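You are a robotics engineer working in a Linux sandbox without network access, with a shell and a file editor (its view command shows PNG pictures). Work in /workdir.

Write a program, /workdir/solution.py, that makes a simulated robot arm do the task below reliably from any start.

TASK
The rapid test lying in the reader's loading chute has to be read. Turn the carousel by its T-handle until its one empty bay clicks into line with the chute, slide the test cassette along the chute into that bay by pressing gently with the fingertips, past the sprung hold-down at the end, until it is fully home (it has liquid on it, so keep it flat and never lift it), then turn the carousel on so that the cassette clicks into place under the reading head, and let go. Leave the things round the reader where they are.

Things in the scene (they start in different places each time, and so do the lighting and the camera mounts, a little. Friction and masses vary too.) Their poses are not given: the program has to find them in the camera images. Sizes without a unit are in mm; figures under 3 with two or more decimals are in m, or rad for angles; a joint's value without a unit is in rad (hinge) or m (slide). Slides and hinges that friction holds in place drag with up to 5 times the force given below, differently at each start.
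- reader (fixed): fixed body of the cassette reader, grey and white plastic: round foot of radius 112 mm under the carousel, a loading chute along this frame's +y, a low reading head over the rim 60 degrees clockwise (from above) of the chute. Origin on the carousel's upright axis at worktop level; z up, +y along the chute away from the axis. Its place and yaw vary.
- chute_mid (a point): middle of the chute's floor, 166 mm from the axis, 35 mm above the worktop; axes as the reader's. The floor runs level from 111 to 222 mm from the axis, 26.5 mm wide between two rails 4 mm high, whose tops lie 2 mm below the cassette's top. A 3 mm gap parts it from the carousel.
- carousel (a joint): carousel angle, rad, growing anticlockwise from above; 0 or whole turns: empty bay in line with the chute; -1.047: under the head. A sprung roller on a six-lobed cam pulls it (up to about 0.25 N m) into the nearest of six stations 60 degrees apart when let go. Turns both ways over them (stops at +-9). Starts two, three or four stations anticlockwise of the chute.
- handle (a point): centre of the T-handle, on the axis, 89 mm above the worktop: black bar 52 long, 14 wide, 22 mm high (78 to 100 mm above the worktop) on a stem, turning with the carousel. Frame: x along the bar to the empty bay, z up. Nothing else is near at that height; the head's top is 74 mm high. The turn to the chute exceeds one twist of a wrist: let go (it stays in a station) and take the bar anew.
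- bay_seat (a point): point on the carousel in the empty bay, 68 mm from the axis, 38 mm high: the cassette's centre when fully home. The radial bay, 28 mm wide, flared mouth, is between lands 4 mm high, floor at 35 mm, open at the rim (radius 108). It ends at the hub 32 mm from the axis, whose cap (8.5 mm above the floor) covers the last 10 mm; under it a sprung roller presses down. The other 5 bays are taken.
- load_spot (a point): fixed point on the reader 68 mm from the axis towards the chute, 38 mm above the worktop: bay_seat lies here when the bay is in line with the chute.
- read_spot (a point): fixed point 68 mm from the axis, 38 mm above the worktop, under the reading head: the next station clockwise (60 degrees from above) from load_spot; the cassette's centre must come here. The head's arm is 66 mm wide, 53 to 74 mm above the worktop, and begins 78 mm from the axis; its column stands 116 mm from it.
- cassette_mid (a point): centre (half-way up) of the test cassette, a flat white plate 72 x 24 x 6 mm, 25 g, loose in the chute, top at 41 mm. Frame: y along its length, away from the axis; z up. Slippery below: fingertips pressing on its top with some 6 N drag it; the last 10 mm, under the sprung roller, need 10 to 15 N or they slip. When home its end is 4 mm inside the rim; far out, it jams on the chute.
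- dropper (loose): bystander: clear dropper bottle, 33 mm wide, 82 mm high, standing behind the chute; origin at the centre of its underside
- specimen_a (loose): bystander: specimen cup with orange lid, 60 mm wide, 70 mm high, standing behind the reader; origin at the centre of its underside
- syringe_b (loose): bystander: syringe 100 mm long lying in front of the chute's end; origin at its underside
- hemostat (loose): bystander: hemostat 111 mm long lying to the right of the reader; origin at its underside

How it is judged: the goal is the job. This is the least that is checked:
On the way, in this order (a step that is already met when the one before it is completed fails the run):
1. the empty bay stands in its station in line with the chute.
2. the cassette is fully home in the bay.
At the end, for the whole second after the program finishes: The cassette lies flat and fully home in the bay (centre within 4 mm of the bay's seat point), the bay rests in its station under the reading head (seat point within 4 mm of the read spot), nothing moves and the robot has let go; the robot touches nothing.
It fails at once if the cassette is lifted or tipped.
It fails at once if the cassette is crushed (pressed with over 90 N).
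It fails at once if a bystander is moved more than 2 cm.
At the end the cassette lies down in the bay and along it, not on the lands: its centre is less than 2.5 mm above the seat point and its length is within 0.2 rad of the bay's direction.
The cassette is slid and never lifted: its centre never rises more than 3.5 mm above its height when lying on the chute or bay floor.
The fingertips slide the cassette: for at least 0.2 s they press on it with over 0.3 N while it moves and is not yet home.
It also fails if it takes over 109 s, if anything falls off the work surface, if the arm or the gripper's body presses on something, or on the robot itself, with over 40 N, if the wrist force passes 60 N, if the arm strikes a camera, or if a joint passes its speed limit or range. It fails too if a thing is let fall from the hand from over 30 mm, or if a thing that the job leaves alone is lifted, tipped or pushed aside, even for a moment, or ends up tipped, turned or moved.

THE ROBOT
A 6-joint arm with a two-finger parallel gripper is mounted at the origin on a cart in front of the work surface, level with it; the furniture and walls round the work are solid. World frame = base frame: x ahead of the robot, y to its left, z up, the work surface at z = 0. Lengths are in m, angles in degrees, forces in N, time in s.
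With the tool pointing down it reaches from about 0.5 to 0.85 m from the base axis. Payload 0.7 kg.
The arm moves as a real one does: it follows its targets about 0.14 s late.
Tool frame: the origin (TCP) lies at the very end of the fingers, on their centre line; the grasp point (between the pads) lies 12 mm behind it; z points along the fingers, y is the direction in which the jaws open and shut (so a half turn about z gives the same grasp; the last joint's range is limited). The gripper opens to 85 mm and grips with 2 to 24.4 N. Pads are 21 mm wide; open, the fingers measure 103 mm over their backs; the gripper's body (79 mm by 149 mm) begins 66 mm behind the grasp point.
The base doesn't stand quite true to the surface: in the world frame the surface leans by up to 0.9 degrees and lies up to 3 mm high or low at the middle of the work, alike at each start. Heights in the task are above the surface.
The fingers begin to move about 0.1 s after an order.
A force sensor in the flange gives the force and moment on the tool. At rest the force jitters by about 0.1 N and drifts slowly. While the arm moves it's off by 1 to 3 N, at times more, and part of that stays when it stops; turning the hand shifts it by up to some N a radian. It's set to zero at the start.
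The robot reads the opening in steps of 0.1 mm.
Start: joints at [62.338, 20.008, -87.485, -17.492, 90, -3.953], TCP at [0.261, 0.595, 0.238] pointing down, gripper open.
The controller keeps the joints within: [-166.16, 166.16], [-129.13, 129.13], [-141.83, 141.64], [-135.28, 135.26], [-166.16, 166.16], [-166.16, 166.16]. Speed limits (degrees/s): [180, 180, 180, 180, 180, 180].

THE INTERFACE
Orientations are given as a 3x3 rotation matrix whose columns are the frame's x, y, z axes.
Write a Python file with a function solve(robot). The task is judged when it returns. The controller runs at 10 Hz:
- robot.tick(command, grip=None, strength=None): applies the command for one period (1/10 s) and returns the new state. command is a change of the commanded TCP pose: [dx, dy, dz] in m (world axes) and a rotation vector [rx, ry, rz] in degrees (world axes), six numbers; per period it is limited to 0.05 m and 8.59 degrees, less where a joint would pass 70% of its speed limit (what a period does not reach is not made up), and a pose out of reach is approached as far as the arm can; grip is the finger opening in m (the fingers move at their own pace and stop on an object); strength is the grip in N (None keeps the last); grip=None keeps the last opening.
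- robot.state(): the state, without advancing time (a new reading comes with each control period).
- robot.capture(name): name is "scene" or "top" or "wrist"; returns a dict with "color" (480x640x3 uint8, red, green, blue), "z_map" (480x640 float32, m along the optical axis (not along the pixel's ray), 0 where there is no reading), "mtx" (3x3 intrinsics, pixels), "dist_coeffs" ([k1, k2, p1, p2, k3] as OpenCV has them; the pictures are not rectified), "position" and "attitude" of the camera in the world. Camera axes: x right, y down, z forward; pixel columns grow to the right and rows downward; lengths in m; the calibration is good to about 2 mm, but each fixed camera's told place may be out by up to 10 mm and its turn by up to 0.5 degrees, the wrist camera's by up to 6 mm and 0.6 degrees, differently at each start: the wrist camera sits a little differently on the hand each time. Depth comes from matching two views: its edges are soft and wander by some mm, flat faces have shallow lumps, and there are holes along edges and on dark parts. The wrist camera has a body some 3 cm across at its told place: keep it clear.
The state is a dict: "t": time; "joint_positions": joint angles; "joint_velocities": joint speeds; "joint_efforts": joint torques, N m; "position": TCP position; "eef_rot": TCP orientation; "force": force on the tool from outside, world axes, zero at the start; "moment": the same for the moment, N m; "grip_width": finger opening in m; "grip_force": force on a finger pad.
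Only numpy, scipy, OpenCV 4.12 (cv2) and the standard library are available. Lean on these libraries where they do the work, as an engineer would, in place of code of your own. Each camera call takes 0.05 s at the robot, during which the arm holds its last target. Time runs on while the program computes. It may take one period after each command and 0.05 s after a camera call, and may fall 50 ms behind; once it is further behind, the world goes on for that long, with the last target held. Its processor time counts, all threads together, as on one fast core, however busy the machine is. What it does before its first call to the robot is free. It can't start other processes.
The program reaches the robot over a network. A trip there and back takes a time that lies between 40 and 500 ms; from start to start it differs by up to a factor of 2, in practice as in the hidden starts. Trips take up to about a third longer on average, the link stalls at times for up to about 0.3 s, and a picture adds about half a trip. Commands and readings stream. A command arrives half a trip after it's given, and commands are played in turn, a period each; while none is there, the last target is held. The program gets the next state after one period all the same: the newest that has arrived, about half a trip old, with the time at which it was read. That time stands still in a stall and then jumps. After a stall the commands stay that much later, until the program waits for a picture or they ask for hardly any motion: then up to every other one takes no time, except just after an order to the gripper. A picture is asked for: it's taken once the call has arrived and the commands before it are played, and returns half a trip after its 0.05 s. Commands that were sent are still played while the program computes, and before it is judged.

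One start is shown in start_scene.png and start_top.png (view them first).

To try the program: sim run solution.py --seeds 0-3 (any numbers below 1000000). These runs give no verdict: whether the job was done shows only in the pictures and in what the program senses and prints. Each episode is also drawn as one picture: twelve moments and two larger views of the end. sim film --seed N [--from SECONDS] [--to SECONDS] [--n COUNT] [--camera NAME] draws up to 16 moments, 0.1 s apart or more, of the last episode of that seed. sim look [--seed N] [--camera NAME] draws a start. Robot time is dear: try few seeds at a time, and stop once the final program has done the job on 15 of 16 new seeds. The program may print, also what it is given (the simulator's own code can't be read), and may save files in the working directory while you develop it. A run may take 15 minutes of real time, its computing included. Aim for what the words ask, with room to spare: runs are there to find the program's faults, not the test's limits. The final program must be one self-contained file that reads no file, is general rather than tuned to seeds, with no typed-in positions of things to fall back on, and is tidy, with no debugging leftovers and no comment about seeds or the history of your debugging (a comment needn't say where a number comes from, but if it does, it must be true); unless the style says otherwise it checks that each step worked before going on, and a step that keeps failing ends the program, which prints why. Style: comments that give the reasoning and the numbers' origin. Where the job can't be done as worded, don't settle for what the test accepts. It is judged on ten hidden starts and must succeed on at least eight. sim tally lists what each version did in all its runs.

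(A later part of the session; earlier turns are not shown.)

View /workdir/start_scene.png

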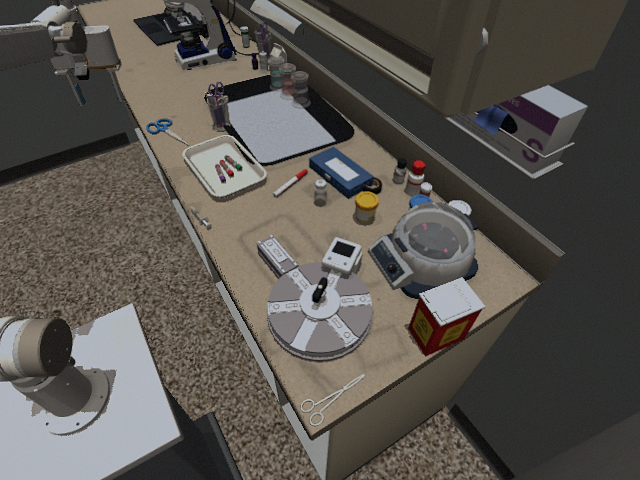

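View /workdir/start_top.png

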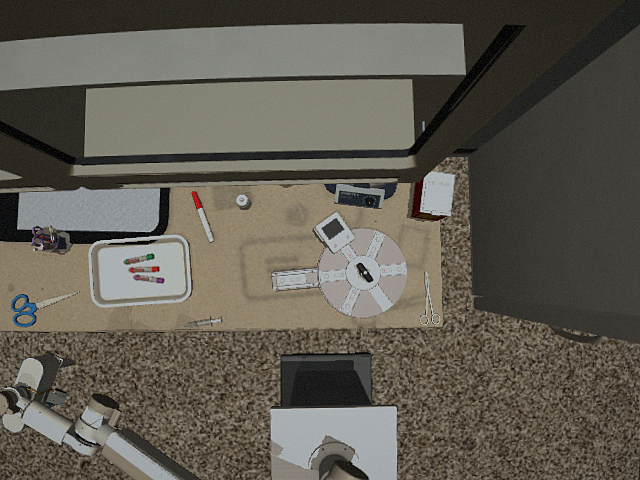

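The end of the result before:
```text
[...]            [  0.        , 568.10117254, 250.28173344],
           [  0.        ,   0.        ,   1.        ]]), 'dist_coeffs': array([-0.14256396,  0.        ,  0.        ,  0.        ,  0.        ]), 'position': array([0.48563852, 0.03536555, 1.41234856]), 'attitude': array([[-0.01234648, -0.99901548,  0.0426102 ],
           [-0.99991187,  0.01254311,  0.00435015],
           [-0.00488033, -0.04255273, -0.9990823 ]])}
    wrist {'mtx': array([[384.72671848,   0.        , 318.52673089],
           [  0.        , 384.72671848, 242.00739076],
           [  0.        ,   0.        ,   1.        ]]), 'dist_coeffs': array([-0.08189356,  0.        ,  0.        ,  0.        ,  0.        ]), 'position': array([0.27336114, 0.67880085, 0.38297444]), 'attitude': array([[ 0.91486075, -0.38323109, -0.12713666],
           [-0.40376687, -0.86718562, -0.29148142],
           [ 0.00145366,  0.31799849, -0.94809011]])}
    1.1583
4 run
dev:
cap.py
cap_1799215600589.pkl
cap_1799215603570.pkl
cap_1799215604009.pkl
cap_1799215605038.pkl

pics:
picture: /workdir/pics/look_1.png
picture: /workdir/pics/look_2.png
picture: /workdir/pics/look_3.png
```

```bash
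cd /workdir; cat > dev/util.py <<'E'
import numpy as np, cv2, pickle, glob
def cloud(c):
    h,w=c['z_map'].shape
    uv=np.stack(np.meshgrid(np.arange(w),np.arange(h)),-1).reshape(-1,1,2).astype(np.float32)
    n=cv2.undistortPoints(uv,c['mtx'],c['dist_coeffs']).reshape(h,w,2)
    z=c['z_map']
    P=np.dstack([n*z[...,None],z])@c['attitude'].T+c['position']
    return P,z>0
def ortho(c,z,x0,y0,size,res):
    n=int(size/res); g=(np.arange(n)-n/2)*res
    X,Y=np.meshgrid(x0-g,y0-g,indexing='ij')
    P=np.dstack([X,Y,np.full_like(X,z)]).reshape(-1,3)
    Q=(P-c['position'])@c['attitude']
    uv=cv2.projectPoints(Q,np.zeros(3),np.zeros(3),c['mtx'],c['dist_coeffs'])[0].reshape(n,n,2).astype(np.float32)
    return cv2.remap(c['color'],uv,None,cv2.INTER_CUBIC),uv
def hcol(z,lo,hi):
    return cv2.applyColorMap(np.clip((z-lo)/(hi-lo)*255,0,255).astype(np.uint8),cv2.COLORMAP_TURBO)
E
cat > dev/v1.py <<'E'
from util import *
rows=[]
for f in sorted(glob.glob('cap_*.pkl')):
    d=pickle.load(open(f,'rb')); r=[]
    for n in('top','scene'):
        c=d[n];P,ok=cloud(c)
        im,uv=ortho(c,.04,.55,0,.6,.0015)
        z=P[...,2].copy(); z[~ok]=-1
        r+=[im[...,::-1],hcol(cv2.remap(z.astype(np.float32),uv,None,cv2.INTER_NEAREST),-.02,.11)]
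    rows.append(np.hstack(r))
cv2.imwrite('o.png',np.vstack(rows))
cv2.imwrite('w.png',d['wrist']['color'][...,::-1])
s=d['s'];c=d['wrist']
print(s['eef_rot'].T@(c['position']-s['position']), s['eef_rot'].T@c['attitude'])
P,ok=cloud(d['top']); m=ok&(P[...,2]>.2)&(P[...,0]>.45)&(abs(P[...,1])<.3)
for zl in np.arange(.2,1.3,.1):
    k=m&(P[...,2]>zl)&(P[...,2]<zl+.1)
    if k.sum(): print(zl,k.sum(),np.percentile(P[k][:,0],[1,50]))
P,ok=cloud(d['scene']); m=ok&(P[...,2]>.2)&(P[...,0]>.45)&(abs(P[...,1])<.3)
for zl in np.arange(.2,1.3,.05):
    k=m&(P[...,2]>zl)&(P[...,2]<zl+.05)
    if k.sum(): print(zl,k.sum(),np.percentile(P[k][:,0],[1,50]))
E
cd dev; python3 v1.py
```

View /workdir/dev/o.png

View /workdir/dev/w.png

```text
[ 0.08116813 -0.02472182 -0.15090677] [[ 5.93268426e-04 -9.53103252e-01 -3.02644740e-01]
 [ 9.99999460e-01  8.23538082e-04 -6.33246486e-04]
 [ 8.52788754e-04 -3.02644201e-01  9.53103227e-01]]
0.2 53 [0.67000931 0.67791452]
0.30000000000000004 32 [0.65331783 0.66192783]
0.4000000000000001 17136 [0.64470298 0.75748842]
0.5000000000000001 8039 [0.6396592 0.6494636]
0.6000000000000001 1891 [0.63995766 0.66064339]
0.7000000000000002 1753 [0.63715041 0.67669485]
0.8000000000000003 23976 [0.63865699 0.73581644]
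0.9000000000000001 2708 [0.6356198  0.64531424]
1.0000000000000002 6586 [0.6349328  0.63773665]
1.1000000000000003 4447 [0.63426953 0.63624803]
0.2 2241 [0.93328188 0.9747191 ]
0.25 3588 [0.87944814 0.97121713]
0.3 4309 [0.8636399 0.9050686]
0.35 4780 [0.86485792 0.92397362]
0.39999999999999997 2292 [0.64200211 0.97237846]
0.44999999999999996 10064 [0.6291816  0.65073553]
0.49999999999999994 9765 [0.62837093 0.66646681]
0.5499999999999999 2214 [0.62872671 0.65540035]
```

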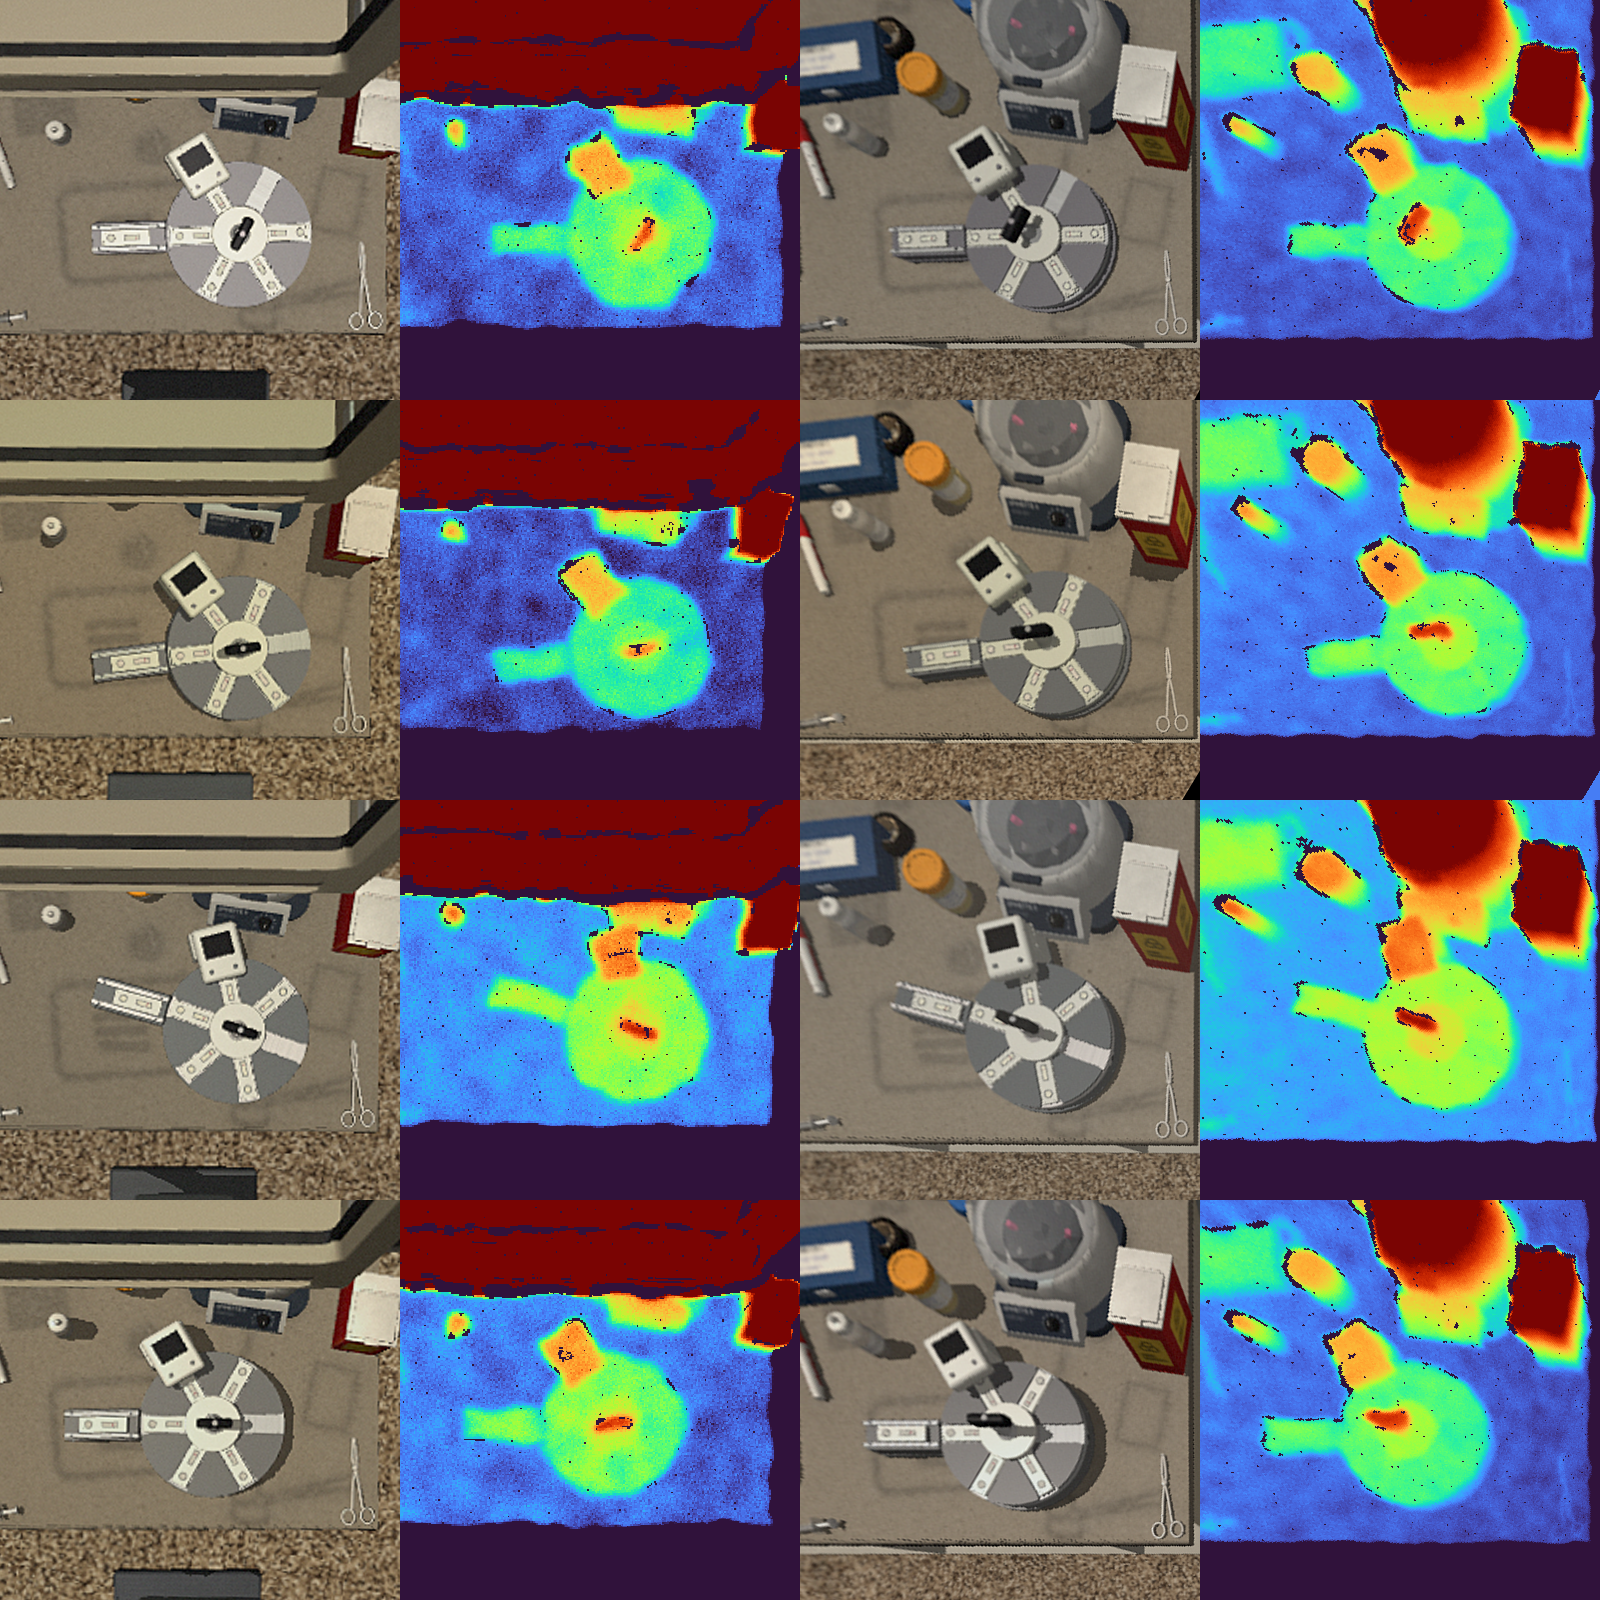

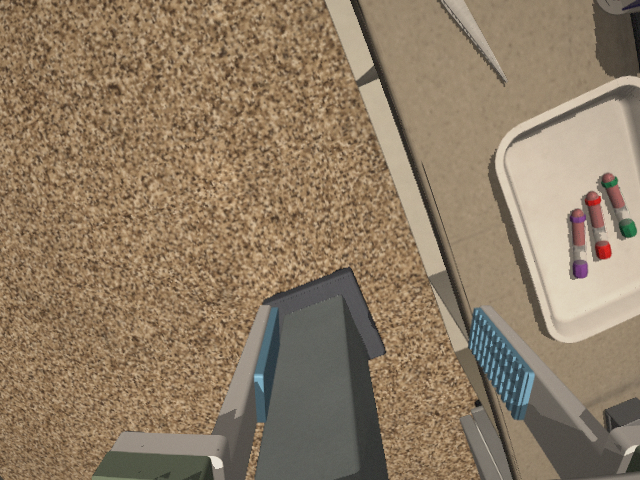

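```bash
cd /workdir; cat > dev/p1.py <<'E'
import numpy as np, pickle
from scipy.spatial.transform import Rotation as Rot
def down(yaw):
    c,s=np.cos(np.radians(yaw)),np.sin(np.radians(yaw))
    return np.array([[c,s,0],[s,-c,0],[0,0,-1.]])
def solve(robot):
    s=robot.state(); log=[]; caps=[]
    cur=dict(p=s['position'].copy(),yaw=np.degrees(np.arctan2(s['eef_rot'][1,0],s['eef_rot'][0,0])))
    def tick(d,grip=None):
        s=robot.tick(d,grip); log.append((cur['p'].copy(),cur['yaw'],s)); return s
    def go(p,yaw,T,grip=None):
        p0,y0=cur['p'].copy(),cur['yaw']; n=int(T*10)
        for i in range(1,n+1):
            u=i/n; u=u*u*(3-2*u)
            q=p0+(np.array(p)-p0)*u; y=y0+(yaw-y0)*u
            d=list(q-cur['p'])+[0,0,y-cur['yaw']]; cur['p']=q;cur['yaw']=y
            tick(d,grip)
    def rest(cap=True):
        for i in range(12): s=tick([0]*6)
        print(round(s['t'],2),cur['p'],cur['yaw'],'err',np.round((s['position']-cur['p'])*1e3,2),np.round(Rot.from_matrix(s['eef_rot']@down(cur['yaw']).T).as_rotvec(degrees=True),2),np.round(s['joint_positions'],1),np.round(s['force'],2))
        if cap: caps.append((robot.capture('wrist'),s))
    rest(False)
    go([.48,.3,.22],80,2); go([.5,0,.2],90,2); rest()
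    go([.5,-.03,.16],90,1); rest()
    go([.5,.03,.16],-90,3.5); rest()
    go([.46,0,.18],0,2); rest()
    go([.42,0,.16],0,1,grip=0); rest()
    go([.5,.08,.12],-90,2); rest()
    go([.5,.08,.12],90,3.5); rest()
    pickle.dump((log,caps),open('/workdir/dev/p1.pkl','wb'))
E
sim run dev/p1.py --seeds 0; cd dev; cat > v2.py <<'E'
from util import *
log,caps=pickle.load(open('p1.pkl','rb'))
ims=[c['color'][...,::-1] for c,s in caps]
P,ok=cloud(caps[0][0]);z=P[...,2];z[~ok]=-1
ims.append(hcol(z,-.01,.11))
P,ok=cloud(caps[5][0]);z=P[...,2];z[~ok]=-1
ims.append(hcol(z,.025,.055))
cv2.imwrite('o.png',np.vstack([np.hstack(ims[i:i+3]) for i in (0,3,6)]))
E
python3 v2.py
```

View /workdir/dev/o.png

```text
seed 0: ran (30.49 s)
  peaks (forces smoothed over 0.04 s; joint_speed as a share of its limit): {'wrist_N': 1.28, 'joint_speed': 0.45}
  printed:
    1.1 [0.26251337 0.59219734 0.23347387] 66.15078850442717 err [0.01 0.04 0.07] [-0.89  0.25  0.  ] [ 62.2  20.3 -87.5 -16.9  89.8  -4. ] [ 0.06 -0.21 -0.13]
    6.33 [0.5 0.  0.2] 90.0 err [-1.2   3.08  4.94] [0.02 0.01 0.15] [  -4.8    0.3 -116.5  -26.8   90.   -95. ] [-2.2   0.06 -0.17]
    8.88 [ 0.5  -0.03  0.16] 90.0 err [-1.14  2.84  5.04] [-0.   -0.    0.13] [  -8.3    3.8 -119.9  -33.8   90.   -98.4] [-2.42  0.06 -0.22]
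    13.93 [0.5  0.03 0.16] -90.0 err [-1.17  2.97  4.98] [-0.01 -0.    0.13] [  -1.4    3.9 -119.9  -33.8   90.    88.5] [ -0.09 -10.01   0.12]
    17.48 [0.46 0.   0.18] 0.0 err [-1.11  3.01  5.06] [ 0.06 -0.01  0.14] [  -5.3   -4.2 -124.3  -30.1   90.1   -5.4] [ 4.06 -4.09 -0.42]
    20.07 [0.42 0.   0.16] 0.0 err [-1.14  2.95  5.01] [ 0.   -0.    0.14] [  -5.7   -8.7 -131.8  -33.1   90.    -5.9] [ 4.21 -3.33  0.08]
    23.64 [0.5  0.08 0.12] -90.0 err [-1.18  2.97  4.99] [-0.01  0.    0.13] [   4.4    8.9 -121.8  -40.7   90.    94.2] [-2.700e-01 -1.051e+01  1.000e-02]
    28.42 [0.5  0.08 0.12] 90.0 err [-1.18  3.12  5.  ] [0.03 0.   0.2 ] [   4.4    8.9 -121.8  -40.7   90.   -85.8] [-2.93  0.42  0.3 ]
seed 0 drawn, picture: /workdir/pics/film_5_0.png
1 run
```

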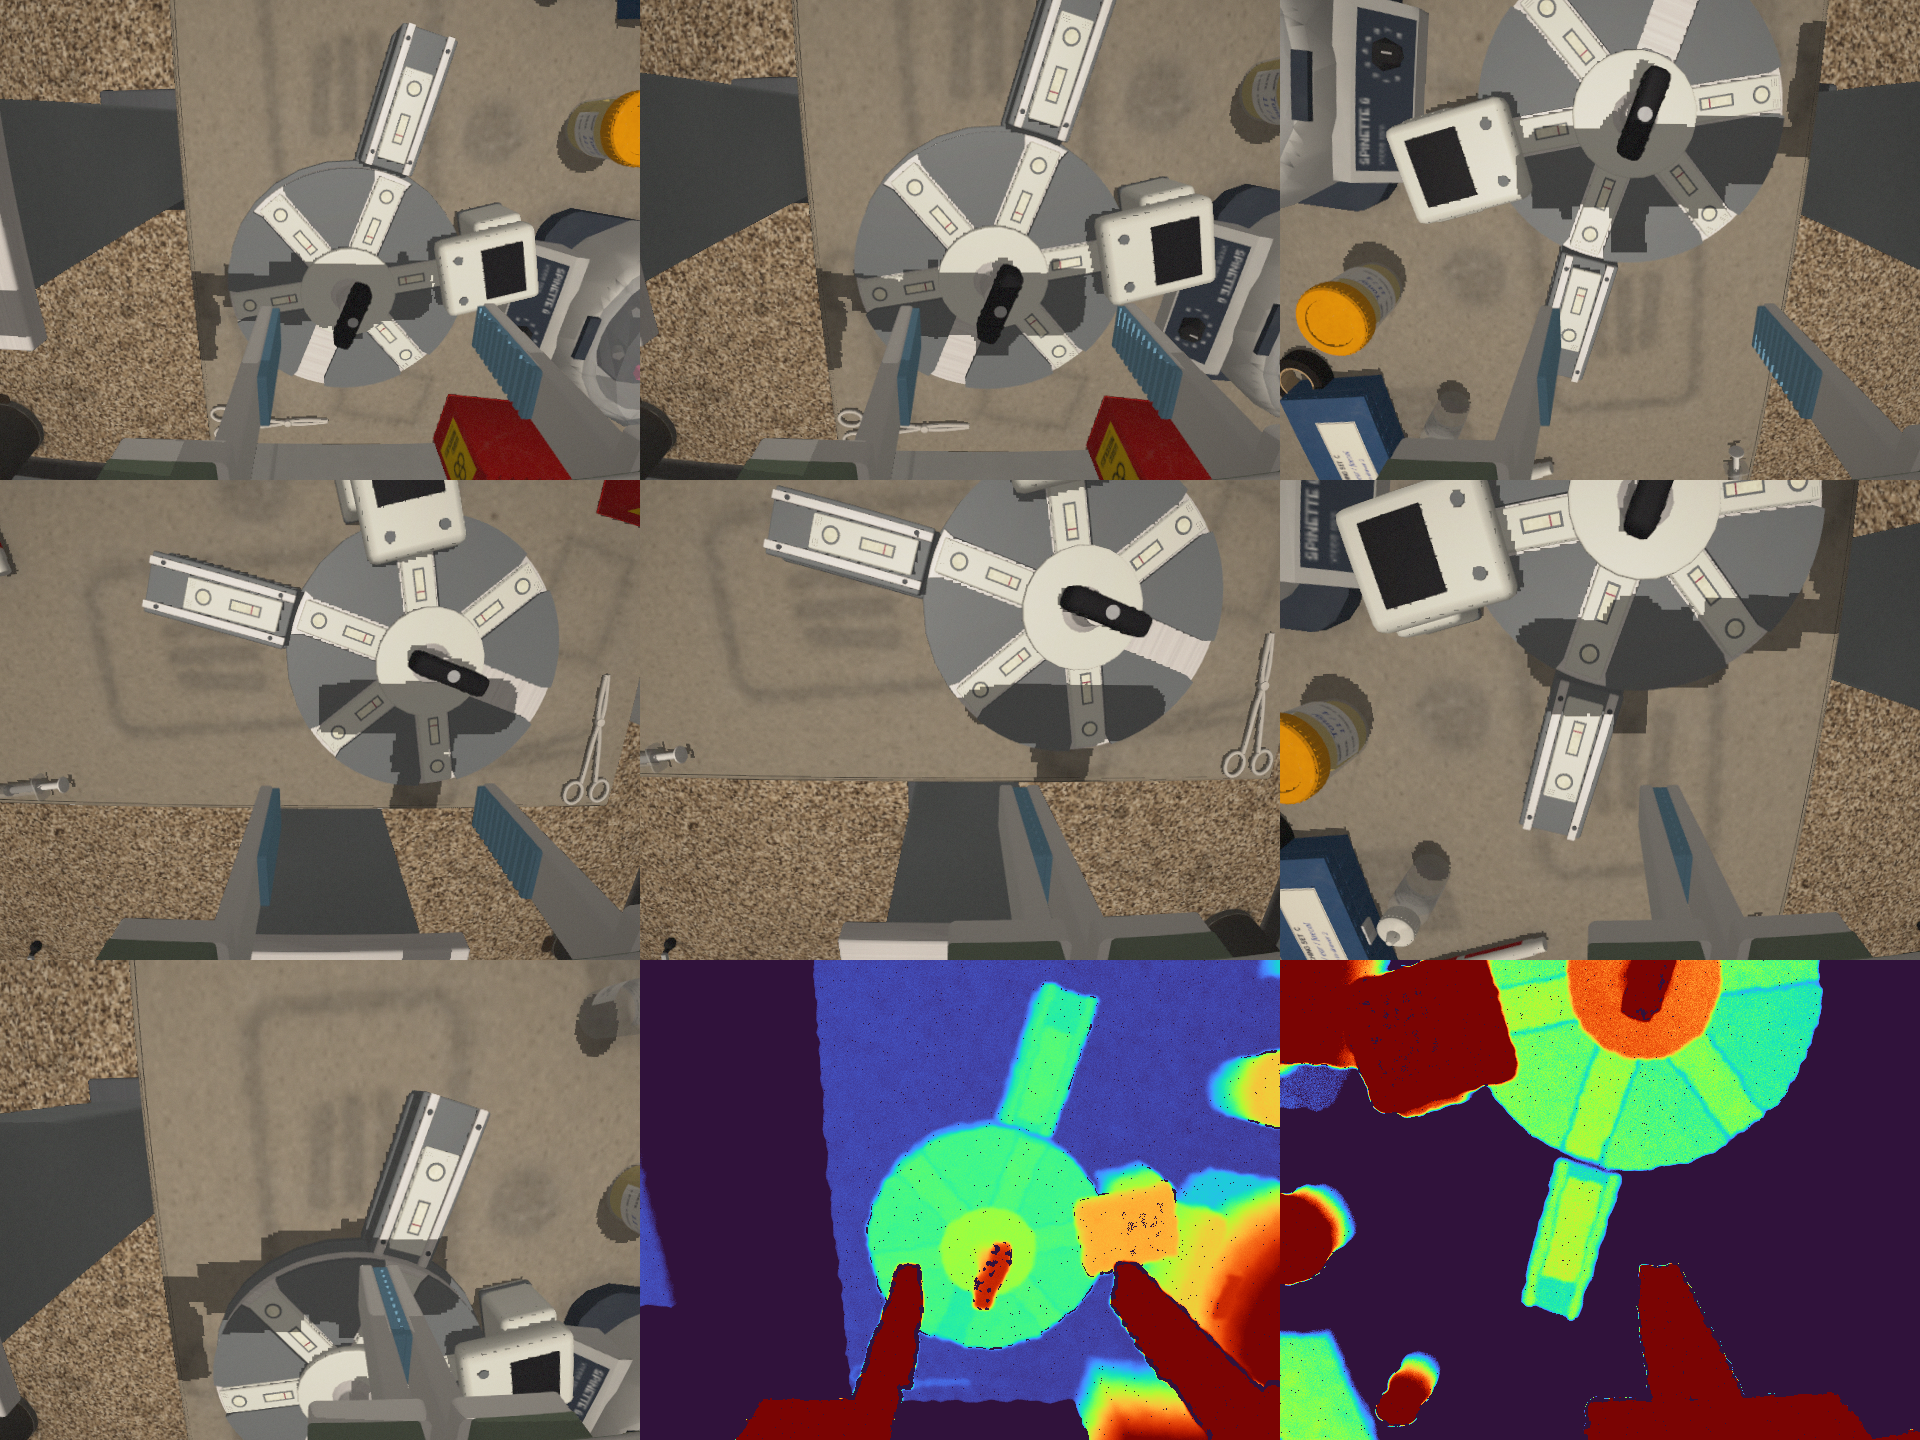

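```bash
cd /workdir/dev; cat > v3.py <<'E'
from util import *
np.set_printoptions(suppress=True,linewidth=200,precision=2)
log,caps=pickle.load(open('p1.pkl','rb'))
for p,y,s in log[8:90]:
    print(round(s['t'],2),p*1e3,round(y,1),(s['position']-p)*1e3,s['eef_rot'][:2,2]*57.3,s['force'],s['moment'])
out=[]
for c,s in caps[:6]:
    im,uv=ortho(c,.04,.52,-.0,.38,.0006); out.append(im[...,::-1])
    print(s['eef_rot'].T@(c['position']-s['position'])*1e3)
cv2.imwrite('o.png',np.vstack([np.hstack(out[:3]),np.hstack(out[3:])]))
E
python3 v3.py
```

View /workdir/dev/o.png

View /workdir/pics/film_5_0.png

```text
0.79 [262.51 592.2  233.47] 66.2 [0.   0.05 0.06] [-0.25 -0.89] [ 0.02 -0.09 -0.14] [-0.01  0.01  0.  ]
0.88 [262.51 592.2  233.47] 66.2 [0.02 0.03 0.06] [-0.25 -0.89] [-0.1  -0.24 -0.  ] [-0.01  0.    0.01]
1.02 [262.51 592.2  233.47] 66.2 [0.01 0.04 0.06] [-0.25 -0.89] [-0.05 -0.45 -0.26] [-0.01 -0.    0.  ]
1.1 [262.51 592.2  233.47] 66.2 [0.01 0.04 0.07] [-0.25 -0.89] [ 0.06 -0.21 -0.13] [-0.01  0.    0.  ]
1.19 [264.09 590.08 233.38] 66.3 [-1.57  2.16  0.15] [-0.25 -0.89] [-0.1  -0.38  0.02] [-0.01 -0.    0.  ]
1.3 [268.6  584.02 233.1 ] 66.5 [-6.09  8.23  0.44] [-0.25 -0.89] [ 0.18 -0.38 -0.03] [-0. -0.  0.]
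1.42 [275.73 574.45 232.66] 67.0 [-13.2   17.82   0.88] [-0.25 -0.89] [-0.07 -0.18 -0.24] [-0.02  0.   -0.  ]
1.49 [285.13 561.81 232.07] 67.6 [-22.5   31.09   2.28] [-0.27 -0.64] [ 0.08  0.12 -0.74] [-0.01 -0.   -0.  ]
1.61 [296.5  546.54 231.37] 68.3 [-33.38  44.41   5.99] [-0.27 -0.07] [-0.41  1.41  0.15] [ 0.01 -0.   -0.01]
1.73 [309.49 529.08 230.56] 69.1 [-37.77  50.8    6.72] [-0.2  -0.03] [-0.19  1.32 -0.64] [ 0.02  0.01 -0.  ]
1.79 [323.79 509.87 229.68] 70.1 [-45.85  61.88   7.42] [-0.19 -0.01] [-1.49  1.1  -0.6 ] [0.03 0.04 0.  ]
1.91 [339.07 489.34 228.73] 71.0 [-48.14  65.58   7.89] [-0.16  0.01] [-0.24  0.13 -0.12] [ 0.02  0.03 -0.01]
2.01 [355.   467.94 227.74] 72.0 [-51.36  70.28   8.28] [-0.15  0.02] [-0.46  0.13  0.12] [0.02 0.05 0.  ]
2.12 [371.26 446.1  226.74] 73.1 [-52.38  71.98   8.48] [-0.14  0.03] [-1.62  0.27  0.77] [0.01 0.04 0.01]
2.18 [387.51 424.26 225.73] 74.1 [-58.66  80.57   8.95] [-0.14  0.04] [-1.83  0.79 -0.28] [0.   0.03 0.01]
2.29 [403.44 402.85 224.74] 75.1 [-57.54  79.68   9.01] [-0.12  0.03] [-0.37  1.12  0.22] [ 0.    0.04 -0.  ]
2.4 [418.72 382.33 223.8 ] 76.1 [-55.61  77.89   9.05] [-0.11  0.05] [-0.85  0.52 -0.96] [ 0.01  0.03 -0.  ]
2.51 [433.02 363.11 222.91] 77.0 [-52.89  74.14   8.91] [-0.11  0.06] [-2.05 -0.49 -0.84] [-0.01  0.05  0.  ]
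2.58 [446.02 345.66 222.11] 77.8 [-55.24  77.26   9.08] [-0.1   0.07] [-1.69  0.03  0.45] [-0.    0.05  0.01]
2.68 [457.38 330.39 221.4 ] 78.6 [-49.35  69.28   8.77] [-0.09  0.07] [-1.39  0.12 -1.04] [-0.01  0.05  0.  ]
2.81 [466.79 317.75 220.82] 79.2 [-39.39  55.62   8.22] [ 0.17 -0.27] [-0.93  0.12 -0.61] [-0.01  0.05  0.  ]
2.87 [473.91 308.18 220.38] 79.6 [-38.64  54.4    8.15] [ 0.15 -0.25] [-1.32 -0.46  0.21] [-0.    0.05  0.  ]
3.02 [478.42 302.12 220.1 ] 79.9 [-24.79  35.23   7.28] [ 0.15 -0.29] [-1.85 -1.54  0.85] [-0.01  0.04 -0.  ]
3.08 [480. 300. 220.] 80.0 [-19.55  27.84   7.09] [ 0.15 -0.28] [-0.76  1.24  0.27] [ 0.    0.05 -0.  ]
3.22 [480.14 297.82 219.85] 80.1 [-8.74 14.73  7.5 ] [ 0.24 -0.24] [-1.45 -0.58  0.62] [-0.01  0.04 -0.  ]
3.3 [480.56 291.6  219.44] 80.3 [-4.8  14.86  8.15] [ 0.28 -0.17] [-1.43 -0.05 -0.63] [-0.01  0.05  0.01]
3.42 [481.22 281.77 218.78] 80.6 [-2.72 20.84  8.59] [ 0.23 -0.04] [-2.05  0.26 -0.17] [-0.    0.07  0.01]
3.51 [482.08 268.8  217.92] 81.0 [-2.8  32.48  9.04] [0.19 0.08] [-1.55  1.03 -0.03] [0.02 0.06 0.  ]
3.61 [483.12 253.12 216.88] 81.6 [-4.88 45.56  6.91] [-0.19  0.14] [-1.58  0.49 -1.6 ] [-0.    0.04  0.  ]
3.71 [484.32 235.2  215.68] 82.2 [-6.63 56.98  6.31] [-0.31  0.11] [-1.54 -0.12 -0.22] [0.   0.03 0.01]
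3.78 [485.63 215.48 214.37] 82.8 [-6.41 67.23  7.55] [-0.2   0.03] [-1.4  -0.05  0.56] [ 0.01  0.05 -0.01]
3.92 [487.04 194.4  212.96] 83.5 [-6.05 69.02  8.41] [-0.15  0.09] [-1.47  1.05 -1.02] [ 0.04  0.06 -0.  ]
4.01 [488.5  172.42 211.5 ] 84.3 [-6.31 75.38  8.98] [-0.14  0.1 ] [-1.59  1.52 -0.33] [0.03 0.05 0.  ]
4.12 [490. 150. 210.] 85.0 [-6.15 75.65  9.12] [-0.12  0.1 ] [-1.61 -0.86 -0.37] [0.01 0.06 0.01]
4.21 [491.5  127.57 208.5 ] 85.7 [-6.41 81.02  9.54] [-0.12  0.11] [-0.71  0.27  0.22] [ 0.02  0.05 -0.  ]
4.32 [492.96 105.6  207.04] 86.5 [-6.22 79.72  9.52] [-0.1   0.11] [-2.06  0.87 -0.1 ] [0.02 0.08 0.  ]
4.4 [494.37  84.52 205.64] 87.2 [-6.33 82.35  9.74] [-0.1   0.11] [-2.9   0.86 -0.06] [0.   0.07 0.01]
4.52 [495.68  64.8  204.32] 87.8 [-5.84 76.04  9.37] [-0.09  0.12] [-1.99  0.52 -0.66] [0.01 0.08 0.01]
4.61 [496.88  46.88 203.12] 88.4 [-5.65 73.71  9.24] [-0.08  0.12] [-2.17  0.92 -0.  ] [0.01 0.09 0.  ]
4.72 [497.92  31.2  202.08] 89.0 [-5.13 66.18  8.75] [-0.07  0.12] [-2.46 -0.21  0.06] [0.01 0.08 0.01]
4.82 [498.78  18.23 201.22] 89.4 [-4.59 58.6   8.28] [-0.06  0.13] [-1.89 -0.02 -0.62] [0.   0.07 0.  ]
4.88 [499.44   8.4  200.56] 89.7 [-4.35 55.21  8.1 ] [-0.06  0.13] [-1.73 -0.28  0.53] [ 0.01  0.08 -0.  ]
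5.01 [499.86   2.17 200.15] 89.9 [-3.33 37.06  7.1 ] [-0.06 -0.33] [-1.25 -0.49 -0.21] [-0.02  0.08  0.  ]
5.12 [500.   0. 200.] 90.0 [-2.61 24.69  6.69] [-0.01 -0.12] [-2.94  0.12 -0.52] [-0.01  0.07  0.  ]
5.21 [500.   0. 200.] 90.0 [-2.08 14.    6.71] [ 0.06 -0.27] [-2.3  -0.69 -0.58] [-0.   0.1  0. ]
5.3 [500.   0. 200.] 90.0 [-1.63  7.06  6.92] [ 0.14 -0.26] [-1.69  0.28 -0.78] [ 0.    0.07 -0.  ]
5.38 [500.   0. 200.] 90.0 [-1.37  3.84  6.74] [ 0.16 -0.18] [-2.29  0.63  0.27] [ 0.   0.1 -0. ]
5.53 [500.   0. 200.] 90.0 [-1.23  2.89  5.97] [ 0.1  -0.02] [-2.39 -0.39  0.13] [-0.01  0.09  0.  ]
5.61 [500.   0. 200.] 90.0 [-1.09  4.35  5.61] [0.1  0.38] [-2.45  0.99  0.26] [0.05 0.09 0.01]
5.72 [500.   0. 200.] 90.0 [-1.12  4.4   5.28] [0.05 0.28] [-2.15  0.15 -0.36] [0.   0.07 0.01]
5.82 [500.   0. 200.] 90.0 [-1.15  4.12  5.1 ] [0.02 0.17] [-2.16  0.41 -0.03] [0.   0.1  0.01]
5.92 [500.   0. 200.] 90.0 [-1.17  3.89  5.01] [0.01 0.11] [-1.95  0.19 -0.06] [0.   0.09 0.01]
6.02 [500.   0. 200.] 90.0 [-1.19  3.75  4.96] [-0.    0.07] [-2.31  0.49 -0.09] [ 0.    0.08 -0.  ]
6.11 [500.   0. 200.] 90.0 [-1.19  3.51  4.95] [-0.01  0.05] [-2.3   0.32 -0.05] [0.01 0.09 0.  ]
6.22 [500.   0. 200.] 90.0 [-1.2   3.25  4.94] [-0.01  0.03] [-2.24  0.07 -0.22] [ 0.01  0.07 -0.  ]
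6.33 [500.   0. 200.] 90.0 [-1.2   3.08  4.94] [-0.01  0.02] [-2.2   0.06 -0.17] [0.02 0.08 0.01]
6.78 [500.    -0.84 198.88] 90.0 [-1.2   3.76  6.06] [-0.01  0.  ] [-2.27  0.6  -0.1 ] [0.01 0.08 0.01]
6.89 [500.    -3.12 195.84] 90.0 [-1.15  6.03  9.14] [0. 0.] [-2.11  0.29  0.2 ] [ 0.01  0.08 -0.  ]
6.97 [500.    -6.48 191.36] 90.0 [-0.96  9.31 13.61] [0.04 0.  ] [-2.61  0.29 -0.14] [0.01 0.09 0.  ]
7.08 [500.   -10.56 185.92] 90.0 [-0.79 13.04 18.29] [ 0.07 -0.  ] [-2.44  0.39  0.23] [ 0.01  0.09 -0.  ]
7.18 [500. -15. 180.] 90.0 [-0.86 17.   21.45] [0.06 0.04] [-2.6   1.29  0.57] [0.04 0.09 0.01]
7.28 [500.   -19.44 174.08] 90.0 [-0.98 17.52 23.16] [ 0.03 -0.02] [-1.98  0.1   0.05] [-0.01  0.09  0.01]
7.38 [500.   -23.52 168.64] 90.0 [-1.07 17.46 23.35] [ 0.   -0.01] [-2.15  0.14  0.34] [0.   0.08 0.  ]
7.47 [500.   -26.88 164.16] 90.0 [-1.13 16.52 22.56] [-0.01 -0.01] [-2.18  0.64  0.01] [-0.    0.07  0.01]
7.58 [500.   -29.16 161.12] 90.0 [-1.17 13.78 19.27] [-0.02 -0.01] [-1.56  0.34 -0.46] [0.   0.07 0.01]
7.67 [500. -30. 160.] 90.0 [-1.21 10.71 15.36] [-0.03 -0.01] [-3.03  0.44 -0.09] [0.01 0.1  0.  ]
7.73 [500. -30. 160.] 90.0 [-1.21  8.53 12.53] [-0.03 -0.01] [-2.47  1.02 -0.03] [ 0.01  0.08 -0.  ]
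7.84 [500. -30. 160.] 90.0 [-1.26  5.21  8.29] [-0.03 -0.01] [-2.04  0.27  0.38] [-0.01  0.08  0.  ]
7.97 [500. -30. 160.] 90.0 [-1.27  2.72  5.74] [-0.03 -0.01] [-2.58  0.04 -0.03] [-0.01  0.1   0.01]
8.07 [500. -30. 160.] 90.0 [-1.18  1.72  5.26] [ 0.01 -0.02] [-1.95  0.72  0.09] [0.   0.08 0.  ]
8.18 [500. -30. 160.] 90.0 [-1.13  1.71  5.21] [ 0.02 -0.02] [-2.08  0.62  0.2 ] [ 0.    0.08 -0.  ]
8.28 [500. -30. 160.] 90.0 [-1.15  1.74  5.16] [ 0.02 -0.01] [-2.34  0.41  0.11] [0.   0.09 0.  ]
8.38 [500. -30. 160.] 90.0 [-1.17  1.74  5.12] [ 0.01 -0.01] [-2.46  0.56  0.3 ] [0.   0.08 0.  ]
8.48 [500. -30. 160.] 90.0 [-1.19  1.75  5.09] [ 0.01 -0.01] [-2.26  0.29  0.38] [0.   0.09 0.01]
8.58 [500. -30. 160.] 90.0 [-1.17  2.08  5.06] [ 0.01 -0.01] [-2.34  0.63  0.04] [0.01 0.1  0.  ]
8.68 [500. -30. 160.] 90.0 [-1.16  2.39  5.05] [ 0.   -0.01] [-2.49  0.06 -0.08] [ 0.    0.09 -0.01]
8.78 [500. -30. 160.] 90.0 [-1.14  2.69  5.04] [ 0.01 -0.  ] [-2.09  0.35 -0.01] [-0.    0.09  0.  ]
8.88 [500. -30. 160.] 90.0 [-1.14  2.84  5.04] [ 0. -0.] [-2.42  0.06 -0.22] [0.   0.09 0.  ]
9.35 [500.   -29.86 160.  ] 89.6 [-1.13  2.86  5.03] [ 0. -0.] [-2.38 -0.04  0.07] [-0.   0.1  0. ]
9.43 [500.   -29.43 160.  ] 88.3 [-1.13  2.45  5.03] [ 0. -0.] [-2.55  0.08  0.18] [-0.01  0.1   0.01]
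9.55 [500.   -28.75 160.  ] 86.3 [-1.12  1.79  5.04] [ 0. -0.] [-2.53  0.06  0.17] [-0.    0.09  0.01]
9.65 [500.   -27.83 160.  ] 83.5 [-1.12  1.03  5.04] [ 0. -0.] [-2.42 -0.72  0.41] [-0.02  0.1   0.01]
[  81.05  -24.73 -150.81]
[  81.29  -24.76 -150.81]
[  81.15  -24.78 -150.85]
[  81.15  -24.76 -150.82]
[  81.15  -24.73 -150.81]
[  81.14  -24.77 -150.82]
```

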